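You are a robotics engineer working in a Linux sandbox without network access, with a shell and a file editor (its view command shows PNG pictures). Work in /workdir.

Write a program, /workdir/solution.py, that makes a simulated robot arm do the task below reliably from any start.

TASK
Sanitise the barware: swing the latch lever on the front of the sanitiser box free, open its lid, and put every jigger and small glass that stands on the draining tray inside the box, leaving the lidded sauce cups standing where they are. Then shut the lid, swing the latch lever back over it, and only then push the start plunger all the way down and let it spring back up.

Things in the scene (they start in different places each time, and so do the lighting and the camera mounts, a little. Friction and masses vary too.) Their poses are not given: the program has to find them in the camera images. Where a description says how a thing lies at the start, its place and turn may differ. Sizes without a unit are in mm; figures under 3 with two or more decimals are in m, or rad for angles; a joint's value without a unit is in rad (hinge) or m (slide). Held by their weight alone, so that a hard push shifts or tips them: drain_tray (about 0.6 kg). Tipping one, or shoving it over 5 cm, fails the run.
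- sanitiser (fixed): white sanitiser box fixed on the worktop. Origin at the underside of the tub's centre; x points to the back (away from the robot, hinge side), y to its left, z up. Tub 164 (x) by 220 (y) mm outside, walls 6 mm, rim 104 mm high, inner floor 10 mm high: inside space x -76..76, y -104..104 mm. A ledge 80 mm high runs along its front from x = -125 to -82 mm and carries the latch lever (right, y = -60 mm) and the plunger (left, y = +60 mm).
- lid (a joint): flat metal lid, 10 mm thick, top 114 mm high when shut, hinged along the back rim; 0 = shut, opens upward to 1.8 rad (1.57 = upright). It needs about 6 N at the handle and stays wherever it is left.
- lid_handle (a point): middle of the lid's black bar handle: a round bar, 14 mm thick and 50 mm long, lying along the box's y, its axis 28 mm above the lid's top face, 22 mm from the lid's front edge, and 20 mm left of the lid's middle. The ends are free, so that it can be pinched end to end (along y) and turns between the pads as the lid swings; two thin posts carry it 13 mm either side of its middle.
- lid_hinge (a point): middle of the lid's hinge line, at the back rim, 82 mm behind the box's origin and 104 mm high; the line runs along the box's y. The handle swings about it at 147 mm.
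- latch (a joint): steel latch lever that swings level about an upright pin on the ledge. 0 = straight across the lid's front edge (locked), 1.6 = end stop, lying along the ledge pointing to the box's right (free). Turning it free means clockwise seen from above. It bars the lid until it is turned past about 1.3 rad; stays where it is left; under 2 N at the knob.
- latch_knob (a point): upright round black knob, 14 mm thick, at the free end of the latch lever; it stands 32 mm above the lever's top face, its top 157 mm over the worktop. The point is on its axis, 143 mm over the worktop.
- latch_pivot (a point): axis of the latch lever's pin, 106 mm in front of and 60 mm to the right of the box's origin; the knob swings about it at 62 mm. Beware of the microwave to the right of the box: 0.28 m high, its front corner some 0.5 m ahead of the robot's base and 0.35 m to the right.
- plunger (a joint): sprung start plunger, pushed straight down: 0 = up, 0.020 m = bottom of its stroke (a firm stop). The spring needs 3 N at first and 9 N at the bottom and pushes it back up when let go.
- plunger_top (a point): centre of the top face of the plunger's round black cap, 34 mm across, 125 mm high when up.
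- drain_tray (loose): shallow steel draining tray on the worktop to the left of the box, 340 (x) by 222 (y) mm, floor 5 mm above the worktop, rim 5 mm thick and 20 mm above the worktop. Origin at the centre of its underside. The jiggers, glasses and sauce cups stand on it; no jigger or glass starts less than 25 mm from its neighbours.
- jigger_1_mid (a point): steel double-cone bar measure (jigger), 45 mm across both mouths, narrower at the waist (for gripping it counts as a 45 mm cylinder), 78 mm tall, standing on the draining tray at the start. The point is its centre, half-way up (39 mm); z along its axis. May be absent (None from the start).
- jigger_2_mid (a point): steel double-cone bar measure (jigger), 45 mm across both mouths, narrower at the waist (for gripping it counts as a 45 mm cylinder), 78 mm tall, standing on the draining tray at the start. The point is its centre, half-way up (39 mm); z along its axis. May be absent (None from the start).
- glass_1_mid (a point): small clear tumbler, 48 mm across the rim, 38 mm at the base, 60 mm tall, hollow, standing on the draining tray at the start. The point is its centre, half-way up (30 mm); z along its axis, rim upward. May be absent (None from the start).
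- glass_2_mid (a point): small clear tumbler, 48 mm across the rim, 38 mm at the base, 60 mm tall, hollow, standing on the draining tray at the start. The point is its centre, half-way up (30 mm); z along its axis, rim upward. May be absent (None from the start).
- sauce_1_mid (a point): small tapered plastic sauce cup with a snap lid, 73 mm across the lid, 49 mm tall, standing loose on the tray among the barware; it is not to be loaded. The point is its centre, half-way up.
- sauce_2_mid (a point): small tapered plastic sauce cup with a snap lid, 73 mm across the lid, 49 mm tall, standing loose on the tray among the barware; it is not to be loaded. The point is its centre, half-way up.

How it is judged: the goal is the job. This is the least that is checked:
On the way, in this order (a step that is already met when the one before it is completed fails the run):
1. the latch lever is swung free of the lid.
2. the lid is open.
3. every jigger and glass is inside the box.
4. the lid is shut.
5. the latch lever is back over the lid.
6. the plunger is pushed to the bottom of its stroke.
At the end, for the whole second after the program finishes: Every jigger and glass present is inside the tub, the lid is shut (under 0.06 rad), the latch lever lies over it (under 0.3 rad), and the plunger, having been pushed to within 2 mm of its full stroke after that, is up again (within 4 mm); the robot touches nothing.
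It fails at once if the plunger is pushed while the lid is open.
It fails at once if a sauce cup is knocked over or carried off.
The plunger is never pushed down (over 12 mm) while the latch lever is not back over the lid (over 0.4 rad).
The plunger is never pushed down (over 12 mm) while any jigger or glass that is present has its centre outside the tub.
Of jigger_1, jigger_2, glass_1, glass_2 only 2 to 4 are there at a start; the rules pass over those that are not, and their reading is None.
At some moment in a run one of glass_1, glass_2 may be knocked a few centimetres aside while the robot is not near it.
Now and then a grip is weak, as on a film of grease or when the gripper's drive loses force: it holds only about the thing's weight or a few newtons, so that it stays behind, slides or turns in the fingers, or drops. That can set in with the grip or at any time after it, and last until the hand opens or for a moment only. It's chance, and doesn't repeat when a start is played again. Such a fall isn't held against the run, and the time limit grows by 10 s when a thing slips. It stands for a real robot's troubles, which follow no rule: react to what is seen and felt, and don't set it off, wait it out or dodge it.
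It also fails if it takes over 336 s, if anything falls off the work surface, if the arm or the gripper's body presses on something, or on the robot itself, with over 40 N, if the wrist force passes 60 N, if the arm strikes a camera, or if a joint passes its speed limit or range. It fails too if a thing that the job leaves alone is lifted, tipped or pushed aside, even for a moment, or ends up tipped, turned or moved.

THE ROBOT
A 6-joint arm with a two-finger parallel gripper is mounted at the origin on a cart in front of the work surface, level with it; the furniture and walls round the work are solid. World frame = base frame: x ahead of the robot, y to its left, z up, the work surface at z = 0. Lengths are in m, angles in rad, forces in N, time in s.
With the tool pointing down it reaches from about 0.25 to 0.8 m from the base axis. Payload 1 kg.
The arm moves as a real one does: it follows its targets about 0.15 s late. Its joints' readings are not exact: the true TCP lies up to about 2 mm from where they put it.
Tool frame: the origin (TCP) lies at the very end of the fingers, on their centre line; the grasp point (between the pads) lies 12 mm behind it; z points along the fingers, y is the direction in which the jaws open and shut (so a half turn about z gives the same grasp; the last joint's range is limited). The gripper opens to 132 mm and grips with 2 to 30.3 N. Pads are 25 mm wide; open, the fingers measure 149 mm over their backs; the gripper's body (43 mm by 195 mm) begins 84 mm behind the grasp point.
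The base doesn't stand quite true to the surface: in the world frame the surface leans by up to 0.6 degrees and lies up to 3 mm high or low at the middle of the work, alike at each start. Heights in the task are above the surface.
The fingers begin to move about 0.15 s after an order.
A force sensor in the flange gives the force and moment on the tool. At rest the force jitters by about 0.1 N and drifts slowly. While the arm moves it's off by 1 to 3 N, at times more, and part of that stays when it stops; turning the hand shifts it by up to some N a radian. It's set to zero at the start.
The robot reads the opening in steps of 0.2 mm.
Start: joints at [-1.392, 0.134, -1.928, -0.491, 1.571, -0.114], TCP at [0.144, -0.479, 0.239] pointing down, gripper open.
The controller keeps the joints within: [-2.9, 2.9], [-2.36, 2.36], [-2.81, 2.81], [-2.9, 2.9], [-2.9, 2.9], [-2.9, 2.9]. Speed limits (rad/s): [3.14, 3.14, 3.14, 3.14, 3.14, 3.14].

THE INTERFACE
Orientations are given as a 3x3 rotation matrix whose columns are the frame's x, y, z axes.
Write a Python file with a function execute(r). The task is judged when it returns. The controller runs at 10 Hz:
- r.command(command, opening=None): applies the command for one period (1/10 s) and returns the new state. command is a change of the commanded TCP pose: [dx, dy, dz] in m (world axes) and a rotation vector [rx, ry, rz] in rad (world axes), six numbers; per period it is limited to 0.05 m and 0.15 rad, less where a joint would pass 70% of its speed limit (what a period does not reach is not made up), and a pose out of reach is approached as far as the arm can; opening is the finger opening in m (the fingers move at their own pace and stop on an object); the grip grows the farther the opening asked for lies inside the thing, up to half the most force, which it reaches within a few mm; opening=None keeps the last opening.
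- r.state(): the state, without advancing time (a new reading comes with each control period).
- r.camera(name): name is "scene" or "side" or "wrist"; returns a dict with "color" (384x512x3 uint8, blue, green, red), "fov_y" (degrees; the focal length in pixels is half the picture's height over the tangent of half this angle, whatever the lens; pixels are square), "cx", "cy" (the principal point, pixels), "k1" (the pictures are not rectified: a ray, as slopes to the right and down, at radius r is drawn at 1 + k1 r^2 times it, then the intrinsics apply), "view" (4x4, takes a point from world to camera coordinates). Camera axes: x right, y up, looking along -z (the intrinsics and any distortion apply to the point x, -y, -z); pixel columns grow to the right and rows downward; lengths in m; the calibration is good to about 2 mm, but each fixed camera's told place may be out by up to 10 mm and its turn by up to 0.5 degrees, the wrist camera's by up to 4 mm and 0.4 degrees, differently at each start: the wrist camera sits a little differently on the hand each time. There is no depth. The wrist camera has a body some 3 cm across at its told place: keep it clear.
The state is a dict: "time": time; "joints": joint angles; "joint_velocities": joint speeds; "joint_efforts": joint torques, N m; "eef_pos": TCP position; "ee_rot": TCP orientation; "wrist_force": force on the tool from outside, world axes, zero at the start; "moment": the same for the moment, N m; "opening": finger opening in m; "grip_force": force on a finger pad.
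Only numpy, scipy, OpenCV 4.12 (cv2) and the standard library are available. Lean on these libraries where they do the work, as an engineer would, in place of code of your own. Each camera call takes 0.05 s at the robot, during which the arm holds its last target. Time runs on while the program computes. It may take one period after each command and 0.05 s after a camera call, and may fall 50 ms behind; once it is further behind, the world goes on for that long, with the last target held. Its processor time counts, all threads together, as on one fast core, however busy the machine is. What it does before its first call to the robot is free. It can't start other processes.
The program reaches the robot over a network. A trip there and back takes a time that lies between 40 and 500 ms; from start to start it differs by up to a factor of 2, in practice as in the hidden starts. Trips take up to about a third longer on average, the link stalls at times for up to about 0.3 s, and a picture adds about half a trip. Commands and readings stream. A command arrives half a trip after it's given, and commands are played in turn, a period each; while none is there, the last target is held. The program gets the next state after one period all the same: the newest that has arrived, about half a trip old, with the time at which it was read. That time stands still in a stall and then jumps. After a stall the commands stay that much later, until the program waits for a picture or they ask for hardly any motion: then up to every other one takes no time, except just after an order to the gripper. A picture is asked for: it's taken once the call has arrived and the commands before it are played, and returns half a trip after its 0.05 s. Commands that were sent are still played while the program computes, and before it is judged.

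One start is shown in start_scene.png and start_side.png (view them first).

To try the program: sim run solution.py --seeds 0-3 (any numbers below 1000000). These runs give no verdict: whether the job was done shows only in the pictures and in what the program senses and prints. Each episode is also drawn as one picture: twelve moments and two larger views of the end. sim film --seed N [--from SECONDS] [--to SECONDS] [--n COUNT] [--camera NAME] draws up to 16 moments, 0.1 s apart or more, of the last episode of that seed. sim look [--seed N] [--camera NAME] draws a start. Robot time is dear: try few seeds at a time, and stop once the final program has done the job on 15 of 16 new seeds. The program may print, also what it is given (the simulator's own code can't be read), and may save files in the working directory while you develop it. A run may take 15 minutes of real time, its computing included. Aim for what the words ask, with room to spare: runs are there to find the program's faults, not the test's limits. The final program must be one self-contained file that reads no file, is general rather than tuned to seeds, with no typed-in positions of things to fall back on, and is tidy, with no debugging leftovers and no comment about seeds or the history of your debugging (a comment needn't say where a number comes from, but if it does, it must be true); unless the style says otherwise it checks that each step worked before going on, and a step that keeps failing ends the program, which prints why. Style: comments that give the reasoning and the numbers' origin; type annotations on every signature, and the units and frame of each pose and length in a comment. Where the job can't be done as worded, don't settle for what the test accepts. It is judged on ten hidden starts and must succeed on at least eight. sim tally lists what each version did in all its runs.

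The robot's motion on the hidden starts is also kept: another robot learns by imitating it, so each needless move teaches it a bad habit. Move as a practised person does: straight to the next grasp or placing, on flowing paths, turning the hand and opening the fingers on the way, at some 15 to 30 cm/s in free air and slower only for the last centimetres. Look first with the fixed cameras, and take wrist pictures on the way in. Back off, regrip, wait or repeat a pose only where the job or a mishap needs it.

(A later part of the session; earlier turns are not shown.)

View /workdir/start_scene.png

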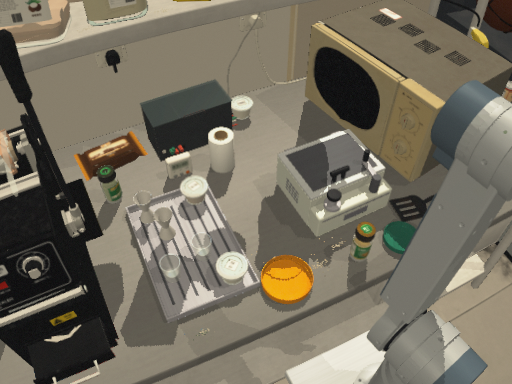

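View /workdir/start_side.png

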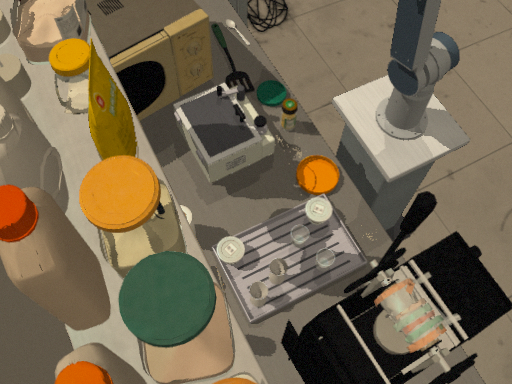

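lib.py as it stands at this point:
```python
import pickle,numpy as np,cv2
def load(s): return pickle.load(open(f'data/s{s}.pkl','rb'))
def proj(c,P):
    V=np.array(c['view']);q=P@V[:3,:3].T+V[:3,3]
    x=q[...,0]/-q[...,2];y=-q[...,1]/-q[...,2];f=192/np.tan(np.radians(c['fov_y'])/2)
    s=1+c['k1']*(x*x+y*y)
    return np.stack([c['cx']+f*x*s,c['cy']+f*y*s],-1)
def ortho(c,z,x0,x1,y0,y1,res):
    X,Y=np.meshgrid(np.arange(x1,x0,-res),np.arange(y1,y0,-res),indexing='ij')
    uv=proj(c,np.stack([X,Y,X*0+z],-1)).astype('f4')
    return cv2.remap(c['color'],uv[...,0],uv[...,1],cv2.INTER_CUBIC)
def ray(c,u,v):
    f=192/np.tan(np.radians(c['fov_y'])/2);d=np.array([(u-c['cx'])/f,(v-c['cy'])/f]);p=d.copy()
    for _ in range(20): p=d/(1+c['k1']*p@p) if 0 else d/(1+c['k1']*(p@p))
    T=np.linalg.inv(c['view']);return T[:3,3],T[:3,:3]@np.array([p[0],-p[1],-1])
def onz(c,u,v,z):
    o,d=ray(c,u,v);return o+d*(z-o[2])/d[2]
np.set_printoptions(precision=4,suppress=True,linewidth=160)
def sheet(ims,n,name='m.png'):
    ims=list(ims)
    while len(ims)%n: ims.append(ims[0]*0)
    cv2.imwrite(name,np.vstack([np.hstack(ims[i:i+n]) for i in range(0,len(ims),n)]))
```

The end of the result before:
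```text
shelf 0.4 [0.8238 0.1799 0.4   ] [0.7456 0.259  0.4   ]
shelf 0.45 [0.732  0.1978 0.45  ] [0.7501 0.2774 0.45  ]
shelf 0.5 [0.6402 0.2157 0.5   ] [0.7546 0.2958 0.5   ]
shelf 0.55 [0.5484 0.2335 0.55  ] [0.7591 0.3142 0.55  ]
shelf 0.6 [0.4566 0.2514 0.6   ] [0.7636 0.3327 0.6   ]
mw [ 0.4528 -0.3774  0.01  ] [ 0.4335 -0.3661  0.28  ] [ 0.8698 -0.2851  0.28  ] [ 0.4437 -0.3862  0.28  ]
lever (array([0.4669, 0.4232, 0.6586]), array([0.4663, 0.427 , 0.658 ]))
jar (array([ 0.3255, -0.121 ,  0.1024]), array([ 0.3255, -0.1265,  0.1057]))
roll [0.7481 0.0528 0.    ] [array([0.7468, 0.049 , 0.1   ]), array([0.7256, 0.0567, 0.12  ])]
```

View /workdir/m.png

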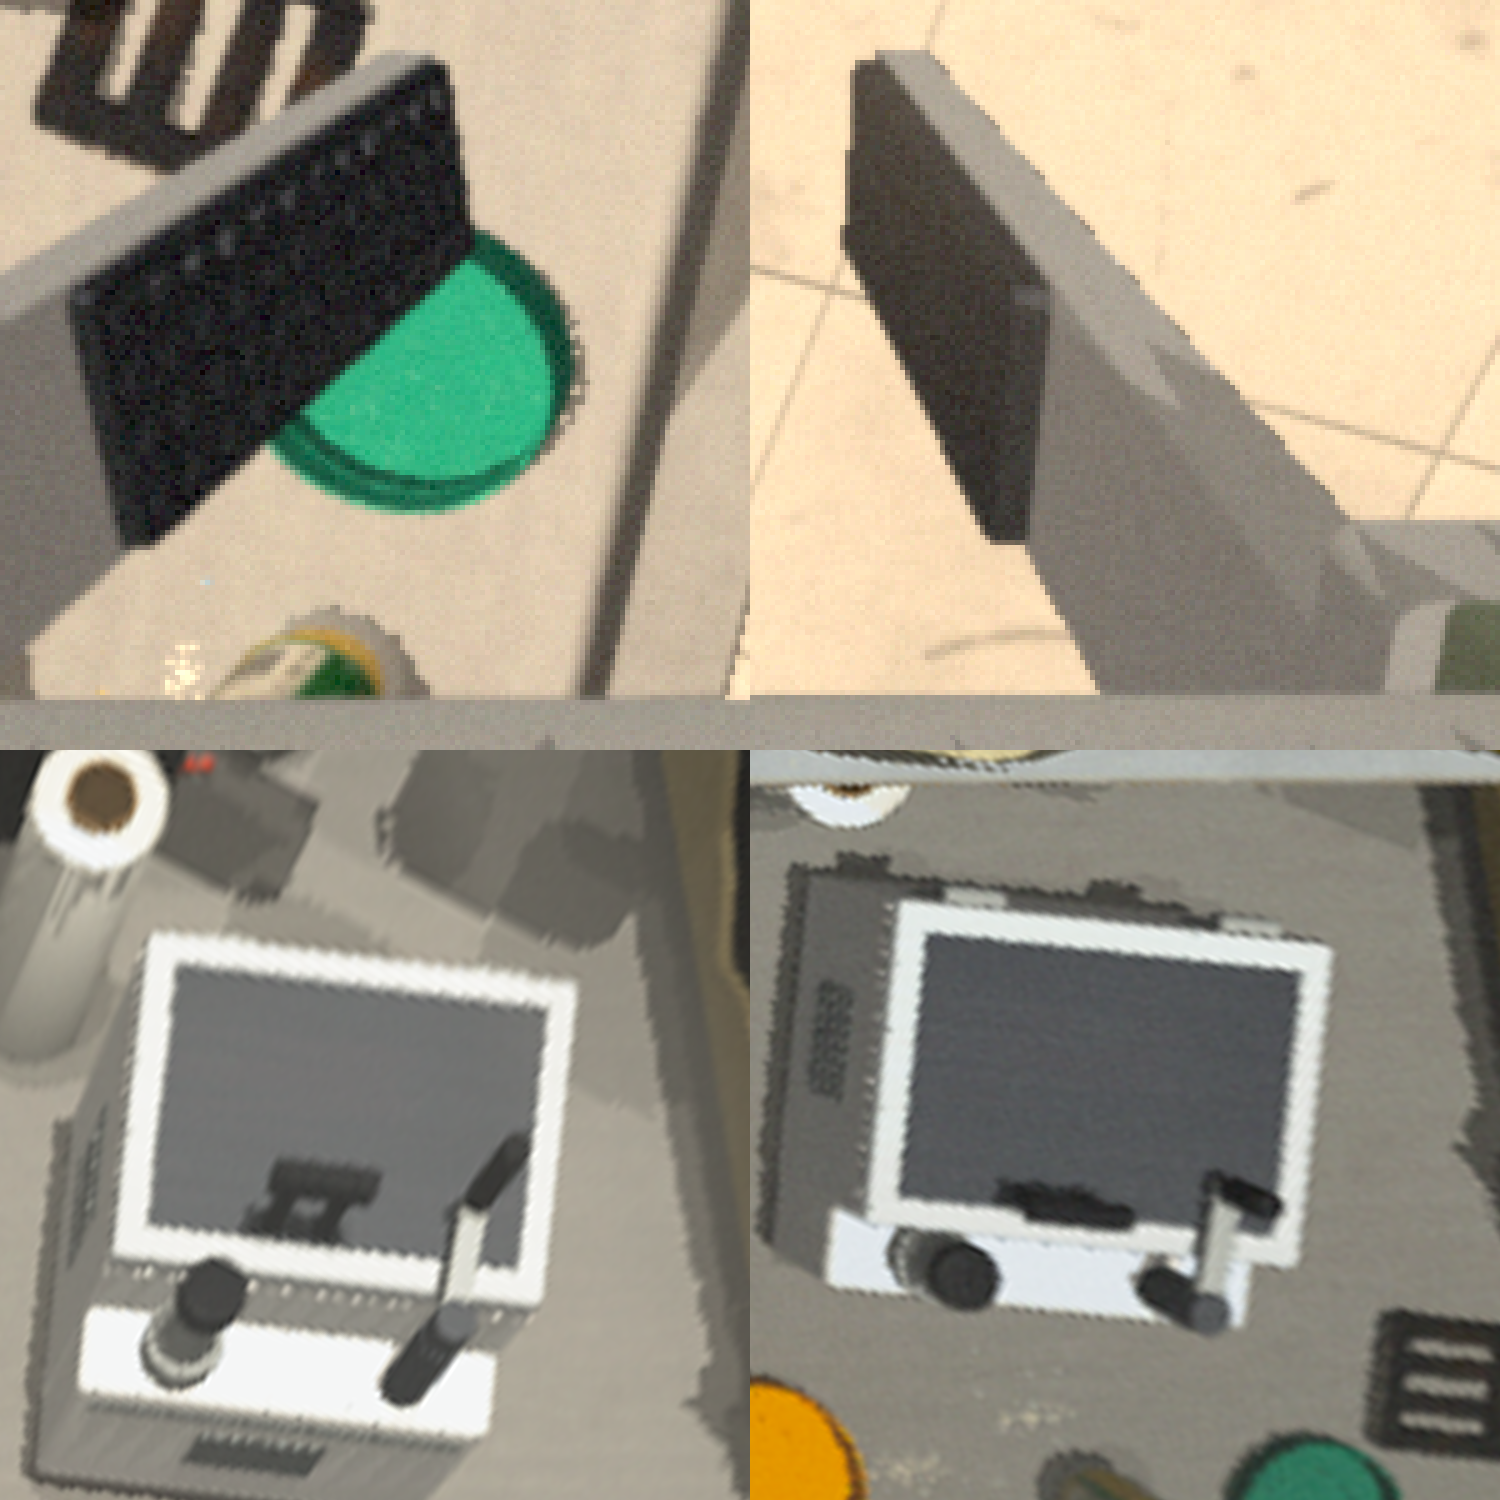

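```bash
cd /workdir; cat > v0.py <<'E'
import numpy as np,cv2
from scipy.optimize import least_squares
from scipy.spatial.transform import Rotation as Rot
def rot_z(a): c,s=np.cos(a),np.sin(a); return np.array([[c,-s,0],[s,c,0],[0,0,1.]])
class Picture:
    def __init__(s,shot,fix=np.eye(4)):
        s.view=np.array(shot['view']);s.view=fix@s.view
        s.f=192/np.tan(np.radians(shot['fov_y'])/2);s.c=np.array([shot['cx'],shot['cy']]);s.k1=shot['k1']
        s.color=shot['color']
        s.grey=cv2.GaussianBlur(np.log(shot['color'].mean(2,dtype='f4')+10),(0,0),.7)
    @property
    def eye(s): return -s.view[:3,:3].T@s.view[:3,3]
    def project(s,P):
        q=P@s.view[:3,:3].T+s.view[:3,3];xy=q[...,:2]/q[...,2:]*[-1,1]
        return s.c+s.f*xy*(1+s.k1*np.minimum((xy**2).sum(-1,keepdims=True),1))
    def at(s,uv):
        return cv2.remap(s.grey,uv.astype('f4'),None,cv2.INTER_LINEAR,borderMode=cv2.BORDER_REPLICATE)
def seg(a,b,n,step=.004):
    a,b=np.array(a),np.array(b);k=max(3,int(np.linalg.norm(b-a)/step));t=(np.arange(k)[:,None]+.5)/k
    return np.stack([a+t*(b-a),np.tile((b-a)/np.linalg.norm(b-a),(k,1)),np.tile(n,(k,1))],1)
def rect(hx,hy,z,sg):
    return np.vstack([seg((s*hx,-hy,z),(s*hx,hy,z),(s*sg,0,0)) for s in(1,-1)]+[seg((-hx,s*hy,z),(hx,s*hy,z),(0,s*sg,0)) for s in(1,-1)])
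def placed(E,p):
    E=E@rot_z(p[3]).T;E[:,0]+=p[:3];return E
def normals(pic,E):
    uv=pic.project(E[:,0]);t=pic.project(E[:,0]+1e-4*E[:,1])-uv;b=pic.project(E[:,0]+1e-4*E[:,2])-uv
    n=t[:,::-1]*[1,-1];n/=np.linalg.norm(n,axis=1,keepdims=True);return uv,n*np.sign((n*b).sum(1))[:,None]
def fit(pic,model,p0,sig,reaches):
    p=np.array(p0,float)
    for R in reaches:
        uv,n=normals(pic,model(p));o=np.arange(-R-.5,R+.6,.25)
        v=pic.at(uv[:,None]+o[None,:,None]*n[:,None]);g=v[:,4:]-v[:,:-4];k=g.argmax(1);ok=(g.max(1)>.03)&(k>0)&(k<g.shape[1]-1)
        tg=uv+o[2:-2][k][:,None]*n
        res=lambda q:((pic.project(model(q)[:,0])-tg)*n).sum(1)[ok]
        p=least_squares(lambda q:np.r_[res(q),(q-p0)/sig],p,loss='soft_l1' if R>4 else 'cauchy',f_scale=.7,x_scale=sig,max_nfev=8).x
    return p,(abs(res(p))<1).sum()/len(ok)
def search(pic,E,yaws,res=.003):
    z=E[:,0,2].mean();X,Y=np.mgrid[.2:.85:res,-.45:.45:res]
    im=pic.at(pic.project(np.dstack([X,Y,X*0+z])));im=cv2.GaussianBlur(im,(0,0),.7);gx,gy=np.gradient(im);m=np.hypot(gx,gy)+.03;gx/=m;gy/=m
    best=(-1,)
    for a in yaws:
        F=E@rot_z(a).T;ij=np.round(F[:,0,:2]/res).astype(int);h=abs(ij).max();K=np.zeros((2*h+1,2*h+1,2),'f4');np.add.at(K,(ij[:,0]+h,ij[:,1]+h),F[:,2,:2]/len(F))
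        S=cv2.filter2D(gx,-1,K[...,0],borderType=0)+cv2.filter2D(gy,-1,K[...,1],borderType=0);k=S.argmax()
        if S.flat[k]>best[0]:best=(S.flat[k],np.array([X.flat[k],Y.flat[k],0,a]))
    return best
E
cat > t1.py <<'E'
from lib import *;from v0 import *;import time
LID=np.vstack([rect(.068,.096,.1145,1),rect(.082,.110,.114,-1)])
TR=np.vstack([rect(.17,.111,.02,-1)])
acc={'scene':0,'side':0}
for s in range(20):
    d=load(s);out=[]
    for n in('scene','side'):
        pic=Picture(d[n]);t=time.process_time();sc,p=search(pic,LID,np.arange(-.6,.61,.05));t=time.process_time()-t
        q,f=fit(pic,lambda q:placed(rect(q[4],q[5],.1145,1),q),np.r_[p,.068,.096],np.array([.02,.02,1e-5,.1,.01,.01]),[3,2])
        sc2,p2=search(pic,TR,np.arange(-.2,.21,.02));p2,f2=fit(pic,lambda q:placed(TR,q),p2,np.array([.02,.02,1e-5,.1]),[2,2])
        out+=[sc,f,*q[[0,1,3,4,5]],sc2,*p2[[0,1,3]]]
        X,Y=np.mgrid[.19:-.19:-.0005,.13:-.13:-.0005];acc[n]=acc[n]+pic.at(pic.project(np.dstack([X,Y,X*0+.005])@rot_z(p2[3]).T+p2[:3]))/20
    print(s,' '.join('%.3f'%v for v in out),'%.2f'%t)
sheet([cv2.normalize(a,None,0,255,32).astype('u1') for a in acc.values()],2)
# fingers
def fingers(g):
    w,z0,z1,yi,w2,yo=g;E=[]
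    for s in(1,-1):
        E+=[seg((-w,s*yi,z0),(w,s*yi,z0),(0,-s,0),.001),seg((-w,s*yi,z0),(-w,s*yi,z1),(-1,0,0),.002)]
    E+=[seg((w2,yo,0),(w2,yo,-.055),(1,0,0),.002),seg((w,-yi-.003,z0),(w,-yi-.003,z1),(1,0,0),.002)]
    return np.vstack(E)
G=[]
for s in range(20):
    d=load(s);st=d['state'];T=np.eye(4);T[:3,:3]=st['ee_rot'];T[:3,3]=st['eef_pos'];pic=Picture(d['wrist']);pic.view=pic.view@T
    n0=None
    def model(q):
        E=fingers([.0112,0,-.04,.066,.0125,.0745]).copy();P=E[:,0]
        outer=abs(P[:,1])>.074
        P[:,0]+=np.sign(P[:,0])*np.where(outer,q[4],q[3]*abs(P[:,0])/.0112);P+=q[:3];return E
    q,f=fit(pic,model,np.zeros(5),np.array([.004]*3+[.001]*2),[14,6,2]);G.append(q);print(s,q*1e3,f)
print(np.mean(G,0)*1e3,np.std(G,0)*1e3)
E
python3 t1.py
```

View /workdir/m.png

```text
Traceback (most recent call last):
  File "/workdir/t1.py", line 9, in <module>
    q,f=fit(pic,lambda q:placed(rect(q[4],q[5],.1145,1),q),np.r_[p,.068,.096],np.array([.02,.02,1e-5,.1,.01,.01]),[3,2])
        ~~~^^^^^^^^^^^^^^^^^^^^^^^^^^^^^^^^^^^^^^^^^^^^^^^^^^^^^^^^^^^^^^^^^^^^^^^^^^^^^^^^^^^^^^^^^^^^^^^^^^^^^^^^^^^^^
  File "/workdir/v0.py", line 35, in fit
    p=least_squares(lambda q:np.r_[res(q),(q-p0)/sig],p,loss='soft_l1' if R>4 else 'cauchy',f_scale=.7,x_scale=sig,max_nfev=8).x
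      ~~~~~~~~~~~~~^^^^^^^^^^^^^^^^^^^^^^^^^^^^^^^^^^^^^^^^^^^^^^^^^^^^^^^^^^^^^^^^^^^^^^^^^^^^^^^^^^^^^^^^^^^^^^^^^^^^^^^^^^^
  File "/workdir/v0.py", line 35, in <lambda>
    p=least_squares(lambda q:np.r_[res(q),(q-p0)/sig],p,loss='soft_l1' if R>4 else 'cauchy',f_scale=.7,x_scale=sig,max_nfev=8).x
                                   ~~~^^^
  File "/workdir/v0.py", line 34, in <lambda>
    res=lambda q:((pic.project(model(q)[:,0])-tg)*n).sum(1)[ok]
                   ~~~~~~~~~~~~~~~~~~~~~~~~~~^~~
ValueError: operands could not be broadcast together with shapes (212,2) (164,2)
```

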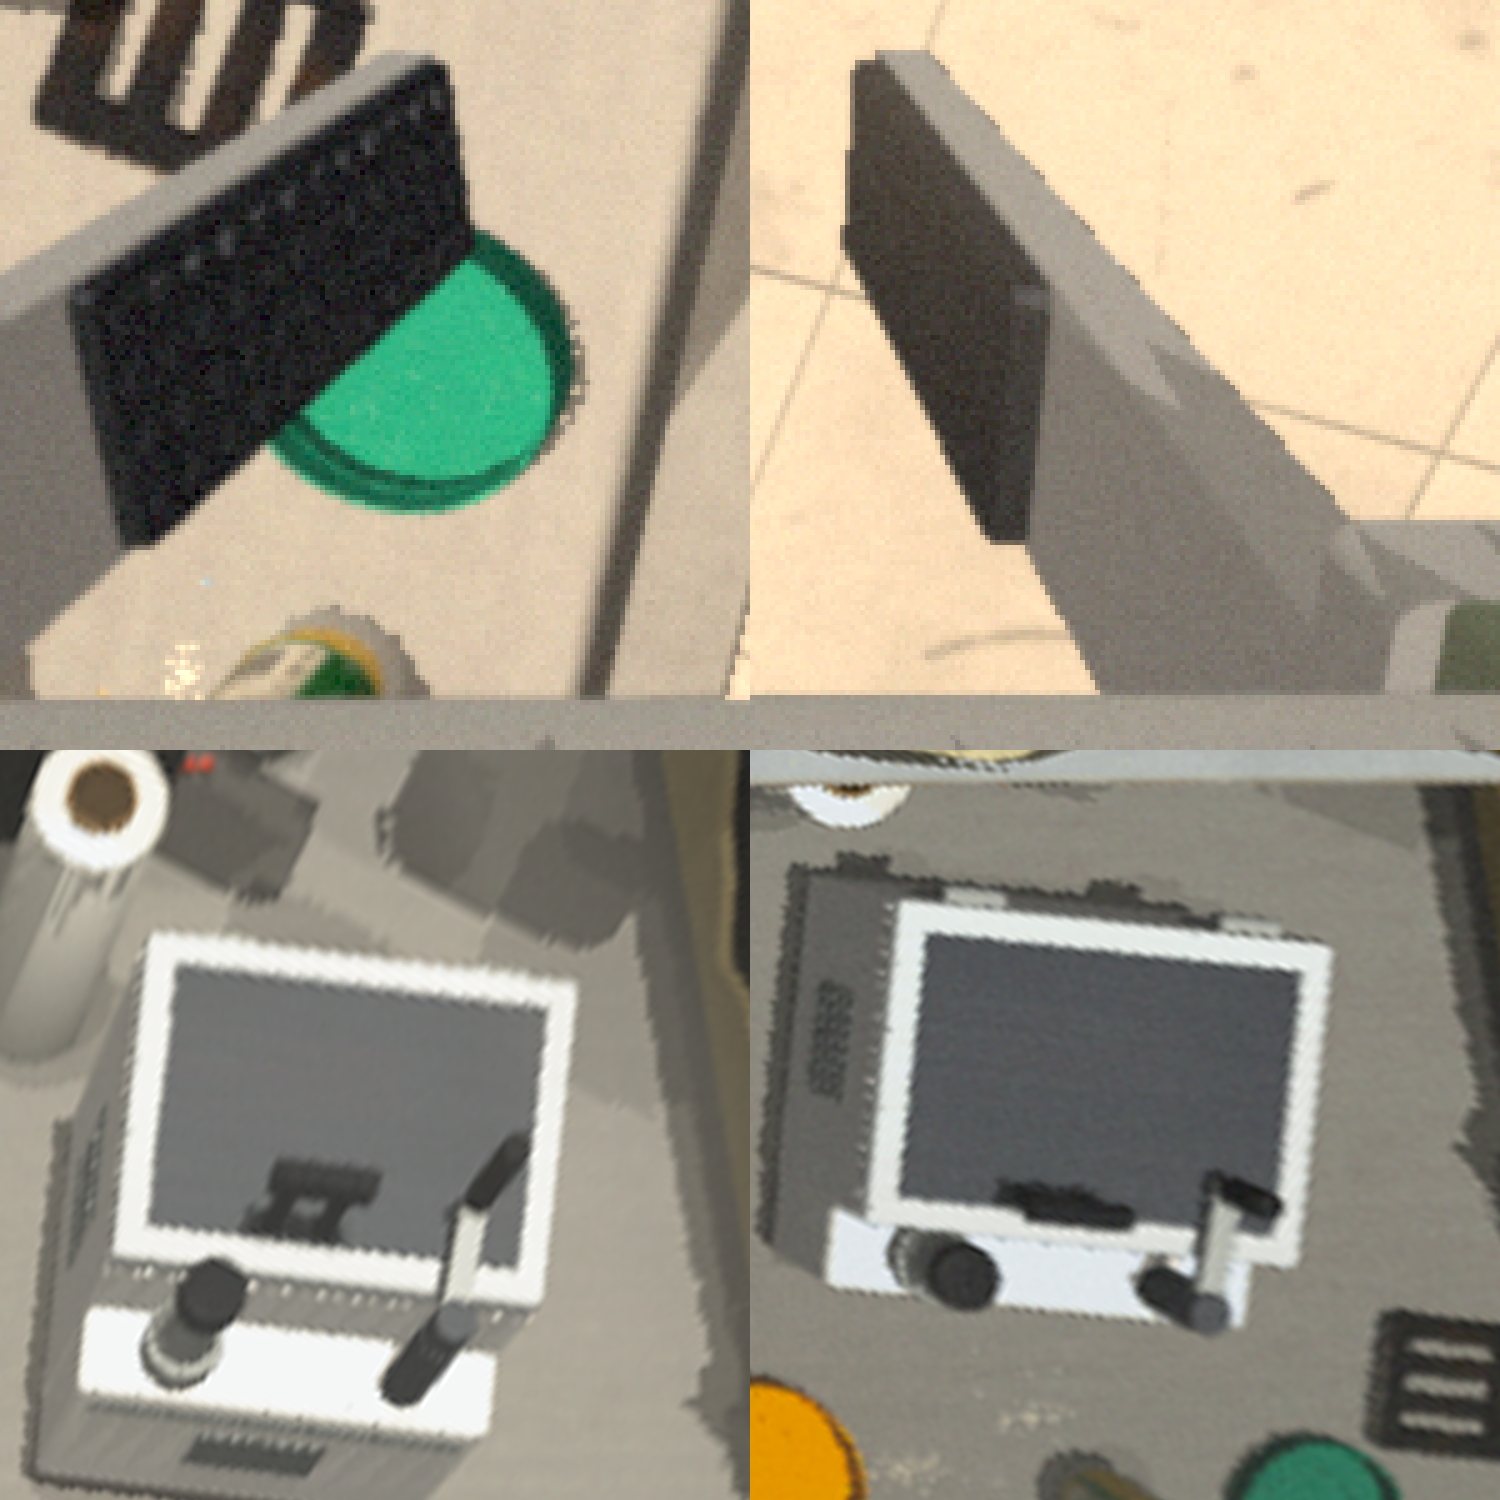

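```bash
cd /workdir; sed -i 's/placed(rect(q\[4\],q\[5\],.1145,1),q)/placed(rect(.068,.096,.1145,1)*[q[4]\/.068,q[5]\/.096,1],q)/' t1.py; python3 t1.py
```

View /workdir/m.png

```text
0 0.812 0.976 0.573 -0.089 -0.208 0.066 0.094 0.644 0.513 0.229 -0.006 0.718 0.939 0.581 -0.077 -0.191 0.066 0.093 0.714 0.515 0.238 0.003 0.26
1 0.781 0.970 0.554 -0.115 0.178 0.066 0.093 0.685 0.522 0.233 -0.001 0.693 0.878 0.554 -0.123 0.180 0.066 0.094 0.606 0.519 0.228 -0.004 0.22
2 0.789 0.982 0.569 -0.057 -0.172 0.066 0.093 0.655 0.512 0.243 -0.001 0.675 0.890 0.597 -0.056 -0.161 0.066 0.093 0.665 0.534 0.244 0.000 0.27
3 0.819 0.963 0.549 -0.154 0.034 0.067 0.095 0.544 0.520 0.234 0.002 0.707 0.890 0.549 -0.160 0.028 0.067 0.095 0.672 0.522 0.229 -0.005 0.28
4 0.796 0.976 0.538 -0.098 -0.164 0.066 0.094 0.602 0.515 0.233 0.003 0.722 0.884 0.544 -0.098 -0.163 0.066 0.093 0.638 0.518 0.230 0.004 0.27
5 0.814 0.976 0.607 -0.096 -0.083 0.066 0.094 0.617 0.523 0.231 0.003 0.742 0.915 0.604 -0.096 -0.083 0.067 0.094 0.631 0.519 0.231 0.002 0.27
6 0.785 0.951 0.589 -0.115 -0.050 0.067 0.095 0.672 0.528 0.236 0.003 0.720 0.884 0.582 -0.109 -0.054 0.067 0.094 0.714 0.525 0.240 -0.006 0.26
7 0.779 0.982 0.562 -0.068 -0.118 0.066 0.093 0.573 0.509 0.233 -0.004 0.746 0.909 0.578 -0.069 -0.106 0.067 0.094 0.622 0.519 0.234 0.004 0.25
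8 0.768 0.951 0.597 -0.067 0.111 0.067 0.095 0.670 0.530 0.227 -0.003 0.704 0.884 0.580 -0.075 0.112 0.067 0.095 0.715 0.515 0.218 -0.003 0.28
9 0.772 0.951 0.560 -0.095 0.103 0.067 0.093 0.592 0.514 0.237 -0.001 0.679 0.860 0.572 -0.087 0.121 0.066 0.093 0.641 0.521 0.241 0.007 0.25
10 0.801 0.963 0.568 -0.158 -0.155 0.067 0.094 0.636 0.522 0.235 -0.006 0.723 0.884 0.569 -0.147 -0.140 0.067 0.094 0.622 0.518 0.244 0.002 0.28
11 0.641 0.982 0.543 -0.107 -0.186 0.066 0.094 0.750 0.510 0.230 0.004 0.609 0.896 0.565 -0.112 -0.182 0.067 0.094 0.731 0.531 0.229 0.006 0.26
12 0.829 0.982 0.527 -0.086 -0.133 0.067 0.094 0.655 0.519 0.228 -0.004 0.752 0.902 0.529 -0.084 -0.122 0.066 0.094 0.696 0.518 0.231 0.006 0.26
13 0.826 0.982 0.554 -0.047 -0.104 0.067 0.095 0.702 0.517 0.230 -0.004 0.739 0.902 0.549 -0.048 -0.095 0.067 0.094 0.755 0.510 0.229 0.000 0.28
14 0.730 0.951 0.537 -0.078 0.143 0.067 0.094 0.645 0.519 0.241 0.002 0.692 0.878 0.550 -0.091 0.150 0.066 0.094 0.643 0.527 0.227 0.004 0.28
15 0.814 0.982 0.558 -0.079 -0.195 0.066 0.093 0.678 0.512 0.228 -0.008 0.722 0.872 0.567 -0.072 -0.182 0.067 0.094 0.673 0.515 0.237 -0.002 0.25
16 0.805 0.970 0.544 -0.052 -0.072 0.066 0.093 0.719 0.517 0.238 -0.004 0.721 0.866 0.560 -0.069 -0.059 0.066 0.094 0.695 0.528 0.224 0.000 0.20
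17 0.831 0.970 0.570 -0.146 -0.048 0.067 0.094 0.643 0.525 0.239 0.004 0.739 0.890 0.559 -0.163 -0.051 0.067 0.095 0.673 0.514 0.223 0.001 0.25
18 0.778 0.939 0.513 -0.117 -0.180 0.066 0.093 0.636 0.519 0.230 -0.007 0.701 0.896 0.520 -0.107 -0.164 0.066 0.093 0.713 0.519 0.241 0.002 0.29
19 0.814 0.982 0.530 -0.057 -0.176 0.066 0.094 0.662 0.509 0.237 0.004 0.742 0.890 0.553 -0.063 -0.171 0.066 0.094 0.682 0.530 0.232 0.002 0.29
0 [-1.2751  0.2749 -4.0138 -0.2246  0.3432] 0.9465648854961832
1 [-0.6517 -3.7025 -3.0782 -0.1511  0.405 ] 0.9694656488549618
2 [-1.6645 -0.3817 -1.7587 -0.1352 -0.3917] 0.9770992366412213
3 [ 1.2268 -0.881  -4.4795 -0.2204  0.257 ] 0.9236641221374046
4 [ 1.6557 -0.9757  0.5764 -0.239   0.625 ] 0.9770992366412213
5 [ 4.1419 -0.0206 -1.0531 -0.152  -7.7236] 0.9541984732824428
6 [ 0.7968  0.2936 -5.7484 -0.2019 -7.3641] 0.9236641221374046
7 [ 0.7647 -1.8607 -3.7885 -0.2257  0.0929] 0.9541984732824428
8 [ 0.3567 -2.3356 -3.2769 -0.1268 -0.4334] 0.9770992366412213
9 [ 1.0491  0.5549 -3.1289 -0.1528  0.114 ] 0.9923664122137404
10 [-1.3396 -3.4496 -0.9212 -0.1947  0.3521] 0.9694656488549618
11 [-2.0054  0.2329 -0.6105 -0.161  -0.1793] 0.9694656488549618
12 [ 2.4282 -1.3045 -5.4467 -0.1868 -0.1818] 0.9389312977099237
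13 [ 0.9592  1.0113 -3.7612 -0.1143 -7.6629] 0.9236641221374046
14 [-0.7545 -0.2576 -3.071  -0.2089 -7.3796] 0.9389312977099237
15 [ 1.6338 -4.7308 -4.9145 -0.0638  0.1958] 0.9312977099236641
16 [-1.0083 -1.7517 -4.2036 -0.1115 -0.0283] 0.9770992366412213
17 [ 3.619  -1.6543 -4.9951 -0.1191 -0.5197] 0.9847328244274809
18 [-1.025  -0.4135 -5.1926 -0.1581 -0.2874] 0.9694656488549618
19 [ 0.4648 -3.0617 -2.6333 -0.1693 -0.4357] 0.9847328244274809
[ 0.4686 -1.2207 -3.275  -0.1659 -1.5101] [1.6663 1.5434 1.7138 0.0453 3.0276]
```

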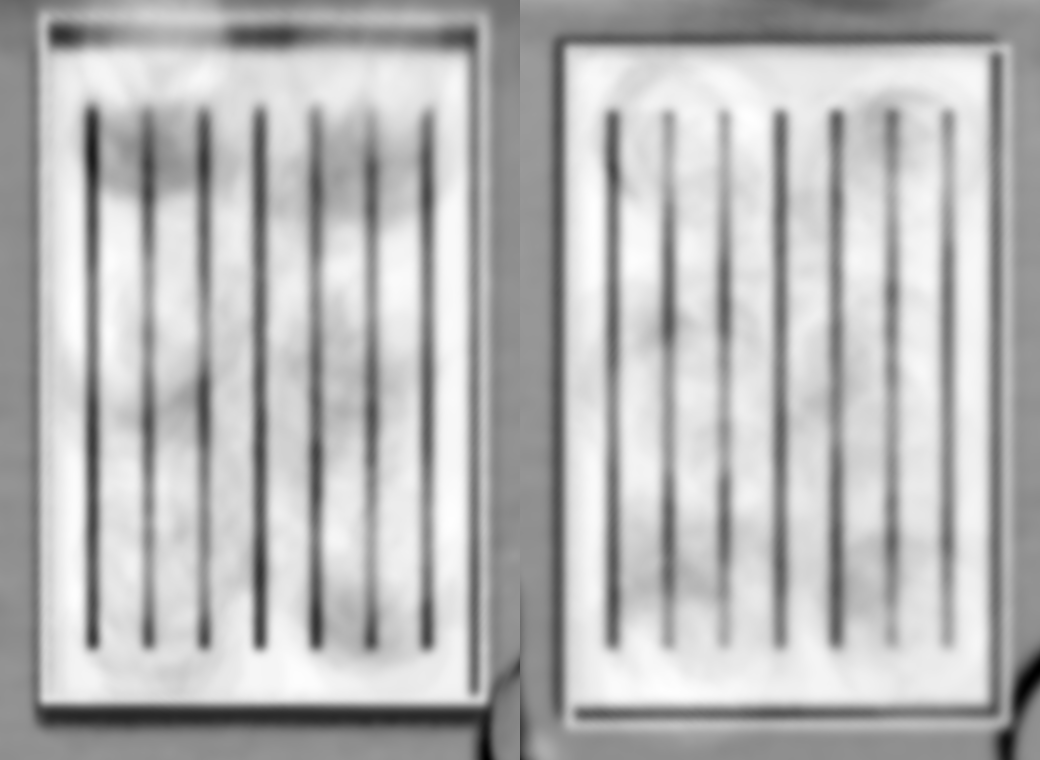

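```bash
cd /workdir; cat > t2.py <<'E'
from lib import *;from v0 import *;import time,sys
from scipy.ndimage import maximum_filter
TR=rect(.17,.111,.02,-1)
RIB=np.vstack([seg((-.135,i*.02775+s*.003,.005),(.135,i*.02775+s*.003,.005),(0,s,0),.02) for i in range(-3,4) for s in(1,-1)]+[seg((s*.136,i*.02775-.001,.005),(s*.136,i*.02775+.001,.005),(s,0,0)) for i in range(-3,4) for s in(1,-1)])
K={'cup':(.0365,.054),'glass':(.0235,.065),'jig':(.0225,.083)}
res=.0015
def ring(pic,P,r,floor):
    im=pic.at(pic.project(P));gx,gy=np.gradient(im);b=lambda a:cv2.GaussianBlur(a,(0,0),.8)
    m=b(gx*gx+gy*gy)+floor**2;c=b(gx*gx-gy*gy)/m;s=b(2*gx*gy)/m
    h=int(r/res)+3;i,j=np.mgrid[-h:h+1,-h:h+1];w=np.exp(-.5*((np.hypot(i,j)-r/res)/.7)**2);w/=w.sum();a=2*np.arctan2(j,i)
    return cv2.filter2D(c,-1,w*np.cos(a))+cv2.filter2D(s,-1,w*np.sin(a))
ims=[]
for s in range(20):
    d=load(s);S={k:[] for k in K};X,Y=np.mgrid[-.19:.19:res,-.13:.13:res]
    for n in('scene','side'):
        pic=Picture(d[n]);_,p=search(pic,TR,np.arange(-.04,.05,.02));p0,f2=fit(pic,lambda q:placed(TR,q),p,np.array([.02,.02,1e-5,.1]),[2,2])
        p,f2=fit(pic,lambda q:placed(RIB,q),p0,np.array([.02,.02,1e-5,.1]),[2,2])
        pic.grey=np.log(pic.color.mean(2,dtype='f4')+10)
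        for k,(r,z) in K.items(): S[k].append(ring(pic,np.dstack([X,Y,X*0+z])@rot_z(p[3]).T+p[:3],r,.012))
    C=[]
    for k in K:
        M=np.mean(S[k],0);M[(abs(X)>.15)|(abs(Y)>.09)]=0
        for i,j in np.argwhere((M==maximum_filter(M,7))&(M>.1)):C.append((M[i,j],k,X[i,j],Y[i,j],S[k][0][i,j],S[k][1][i,j]))
    keep=[]
    for c in sorted(C,reverse=True):
        if all(np.hypot(c[2]-o[2],c[3]-o[3])>K[c[1]][0]+K[o[1]][0]-.004 for o in keep):keep.append(c)
    print(s,' '.join('%s %.2f(%.2f)'%(c[1][0],c[0],min(c[4:])) for c in keep[:8]))
    im=cv2.resize(pic.color,None,fx=2.2,fy=2.2,interpolation=cv2.INTER_CUBIC)
    for c in keep:
        if c[0]>.25: cv2.putText(im,'%s%d'%(c[1][0],c[0]*100),tuple((pic.project(rot_z(p[3])@[c[2],c[3],K[c[1]][1]]+p[:3])*2.2).astype(int).tolist()),0,.5,(0,0,255))
    ims.append(im[410:740,450:850])
sheet(ims,5)
E
python3 t2.py
```

View /workdir/m.png

```text
0 c 0.68(0.63) c 0.67(0.65) g 0.54(0.47) j 0.47(0.43) g 0.42(0.33) g 0.35(0.33) g 0.34(0.21) g 0.33(0.28)
1 c 0.68(0.53) c 0.62(0.57) g 0.57(0.55) g 0.50(0.49) j 0.35(0.15) g 0.33(0.22) j 0.29(0.22) g 0.23(0.20)
2 c 0.79(0.77) c 0.73(0.73) g 0.52(0.42) j 0.51(0.45) j 0.48(0.40) g 0.48(0.46) j 0.28(0.20) c 0.21(0.18)
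3 c 0.72(0.70) c 0.67(0.67) g 0.54(0.50) g 0.51(0.45) j 0.44(0.37) j 0.38(0.31) g 0.26(0.05) g 0.25(0.21)
4 c 0.59(0.53) c 0.57(0.56) j 0.45(0.45) g 0.44(0.42) g 0.26(0.09) j 0.23(0.22) j 0.21(0.14) g 0.18(0.07)
5 g 0.44(0.40) j 0.44(0.39) c 0.43(0.40) c 0.41(0.40) g 0.36(0.28) j 0.25(0.09) j 0.23(-0.06) j 0.18(-0.04)
6 c 0.53(0.50) g 0.42(0.34) j 0.42(0.31) c 0.39(0.34) j 0.34(0.25) g 0.31(0.31) g 0.28(0.13) g 0.25(0.24)
7 c 0.55(0.53) c 0.54(0.48) j 0.48(0.45) g 0.47(0.44) j 0.47(0.46) g 0.41(0.30) j 0.33(0.30) g 0.23(0.05)
8 c 0.55(0.50) c 0.54(0.47) j 0.40(0.38) j 0.39(0.32) g 0.34(0.31) g 0.34(0.30) j 0.25(0.14) j 0.22(0.13)
9 c 0.82(0.80) c 0.73(0.65) g 0.52(0.46) j 0.48(0.46) g 0.46(0.42) j 0.43(0.35) j 0.23(0.20) g 0.21(0.02)
10 c 0.70(0.58) c 0.63(0.48) g 0.54(0.46) j 0.42(0.38) j 0.42(0.26) j 0.34(0.19) j 0.32(0.21) j 0.28(0.10)
11 c 0.66(0.55) c 0.66(0.58) g 0.51(0.47) j 0.36(0.29) j 0.34(0.19) j 0.26(0.15) g 0.21(0.17) j 0.21(0.10)
12 j 0.58(0.56) c 0.57(0.44) c 0.49(0.45) g 0.44(0.37) j 0.33(0.20) g 0.31(0.23) j 0.29(0.15) j 0.28(-0.01)
13 c 0.73(0.63) j 0.55(0.44) c 0.47(0.37) g 0.46(0.37) g 0.42(0.38) j 0.24(-0.01) j 0.17(-0.10) g 0.17(0.09)
14 c 0.62(0.45) c 0.52(0.28) j 0.47(0.31) j 0.44(0.33) g 0.42(0.34) g 0.42(0.35) j 0.27(0.15) j 0.24(0.04)
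15 j 0.45(0.44) g 0.44(0.38) c 0.43(0.42) g 0.42(0.39) c 0.35(0.33) g 0.29(0.22) j 0.27(0.16) j 0.21(0.16)
16 c 0.57(0.50) j 0.51(0.47) j 0.45(0.41) c 0.43(0.40) j 0.43(0.40) j 0.32(0.20) g 0.29(0.28) j 0.27(0.18)
17 c 0.69(0.63) c 0.58(0.52) g 0.44(0.33) j 0.32(0.21) g 0.30(0.18) j 0.24(0.21) j 0.23(0.20) j 0.21(0.11)
18 c 0.66(0.60) c 0.56(0.45) g 0.53(0.49) j 0.46(0.44) j 0.46(0.45) g 0.44(0.29) j 0.33(0.28) j 0.27(0.09)
19 j 0.61(0.56) c 0.60(0.44) c 0.48(0.38) g 0.41(0.27) j 0.38(0.34) j 0.28(0.14) j 0.21(0.14) j 0.20(0.20)
```

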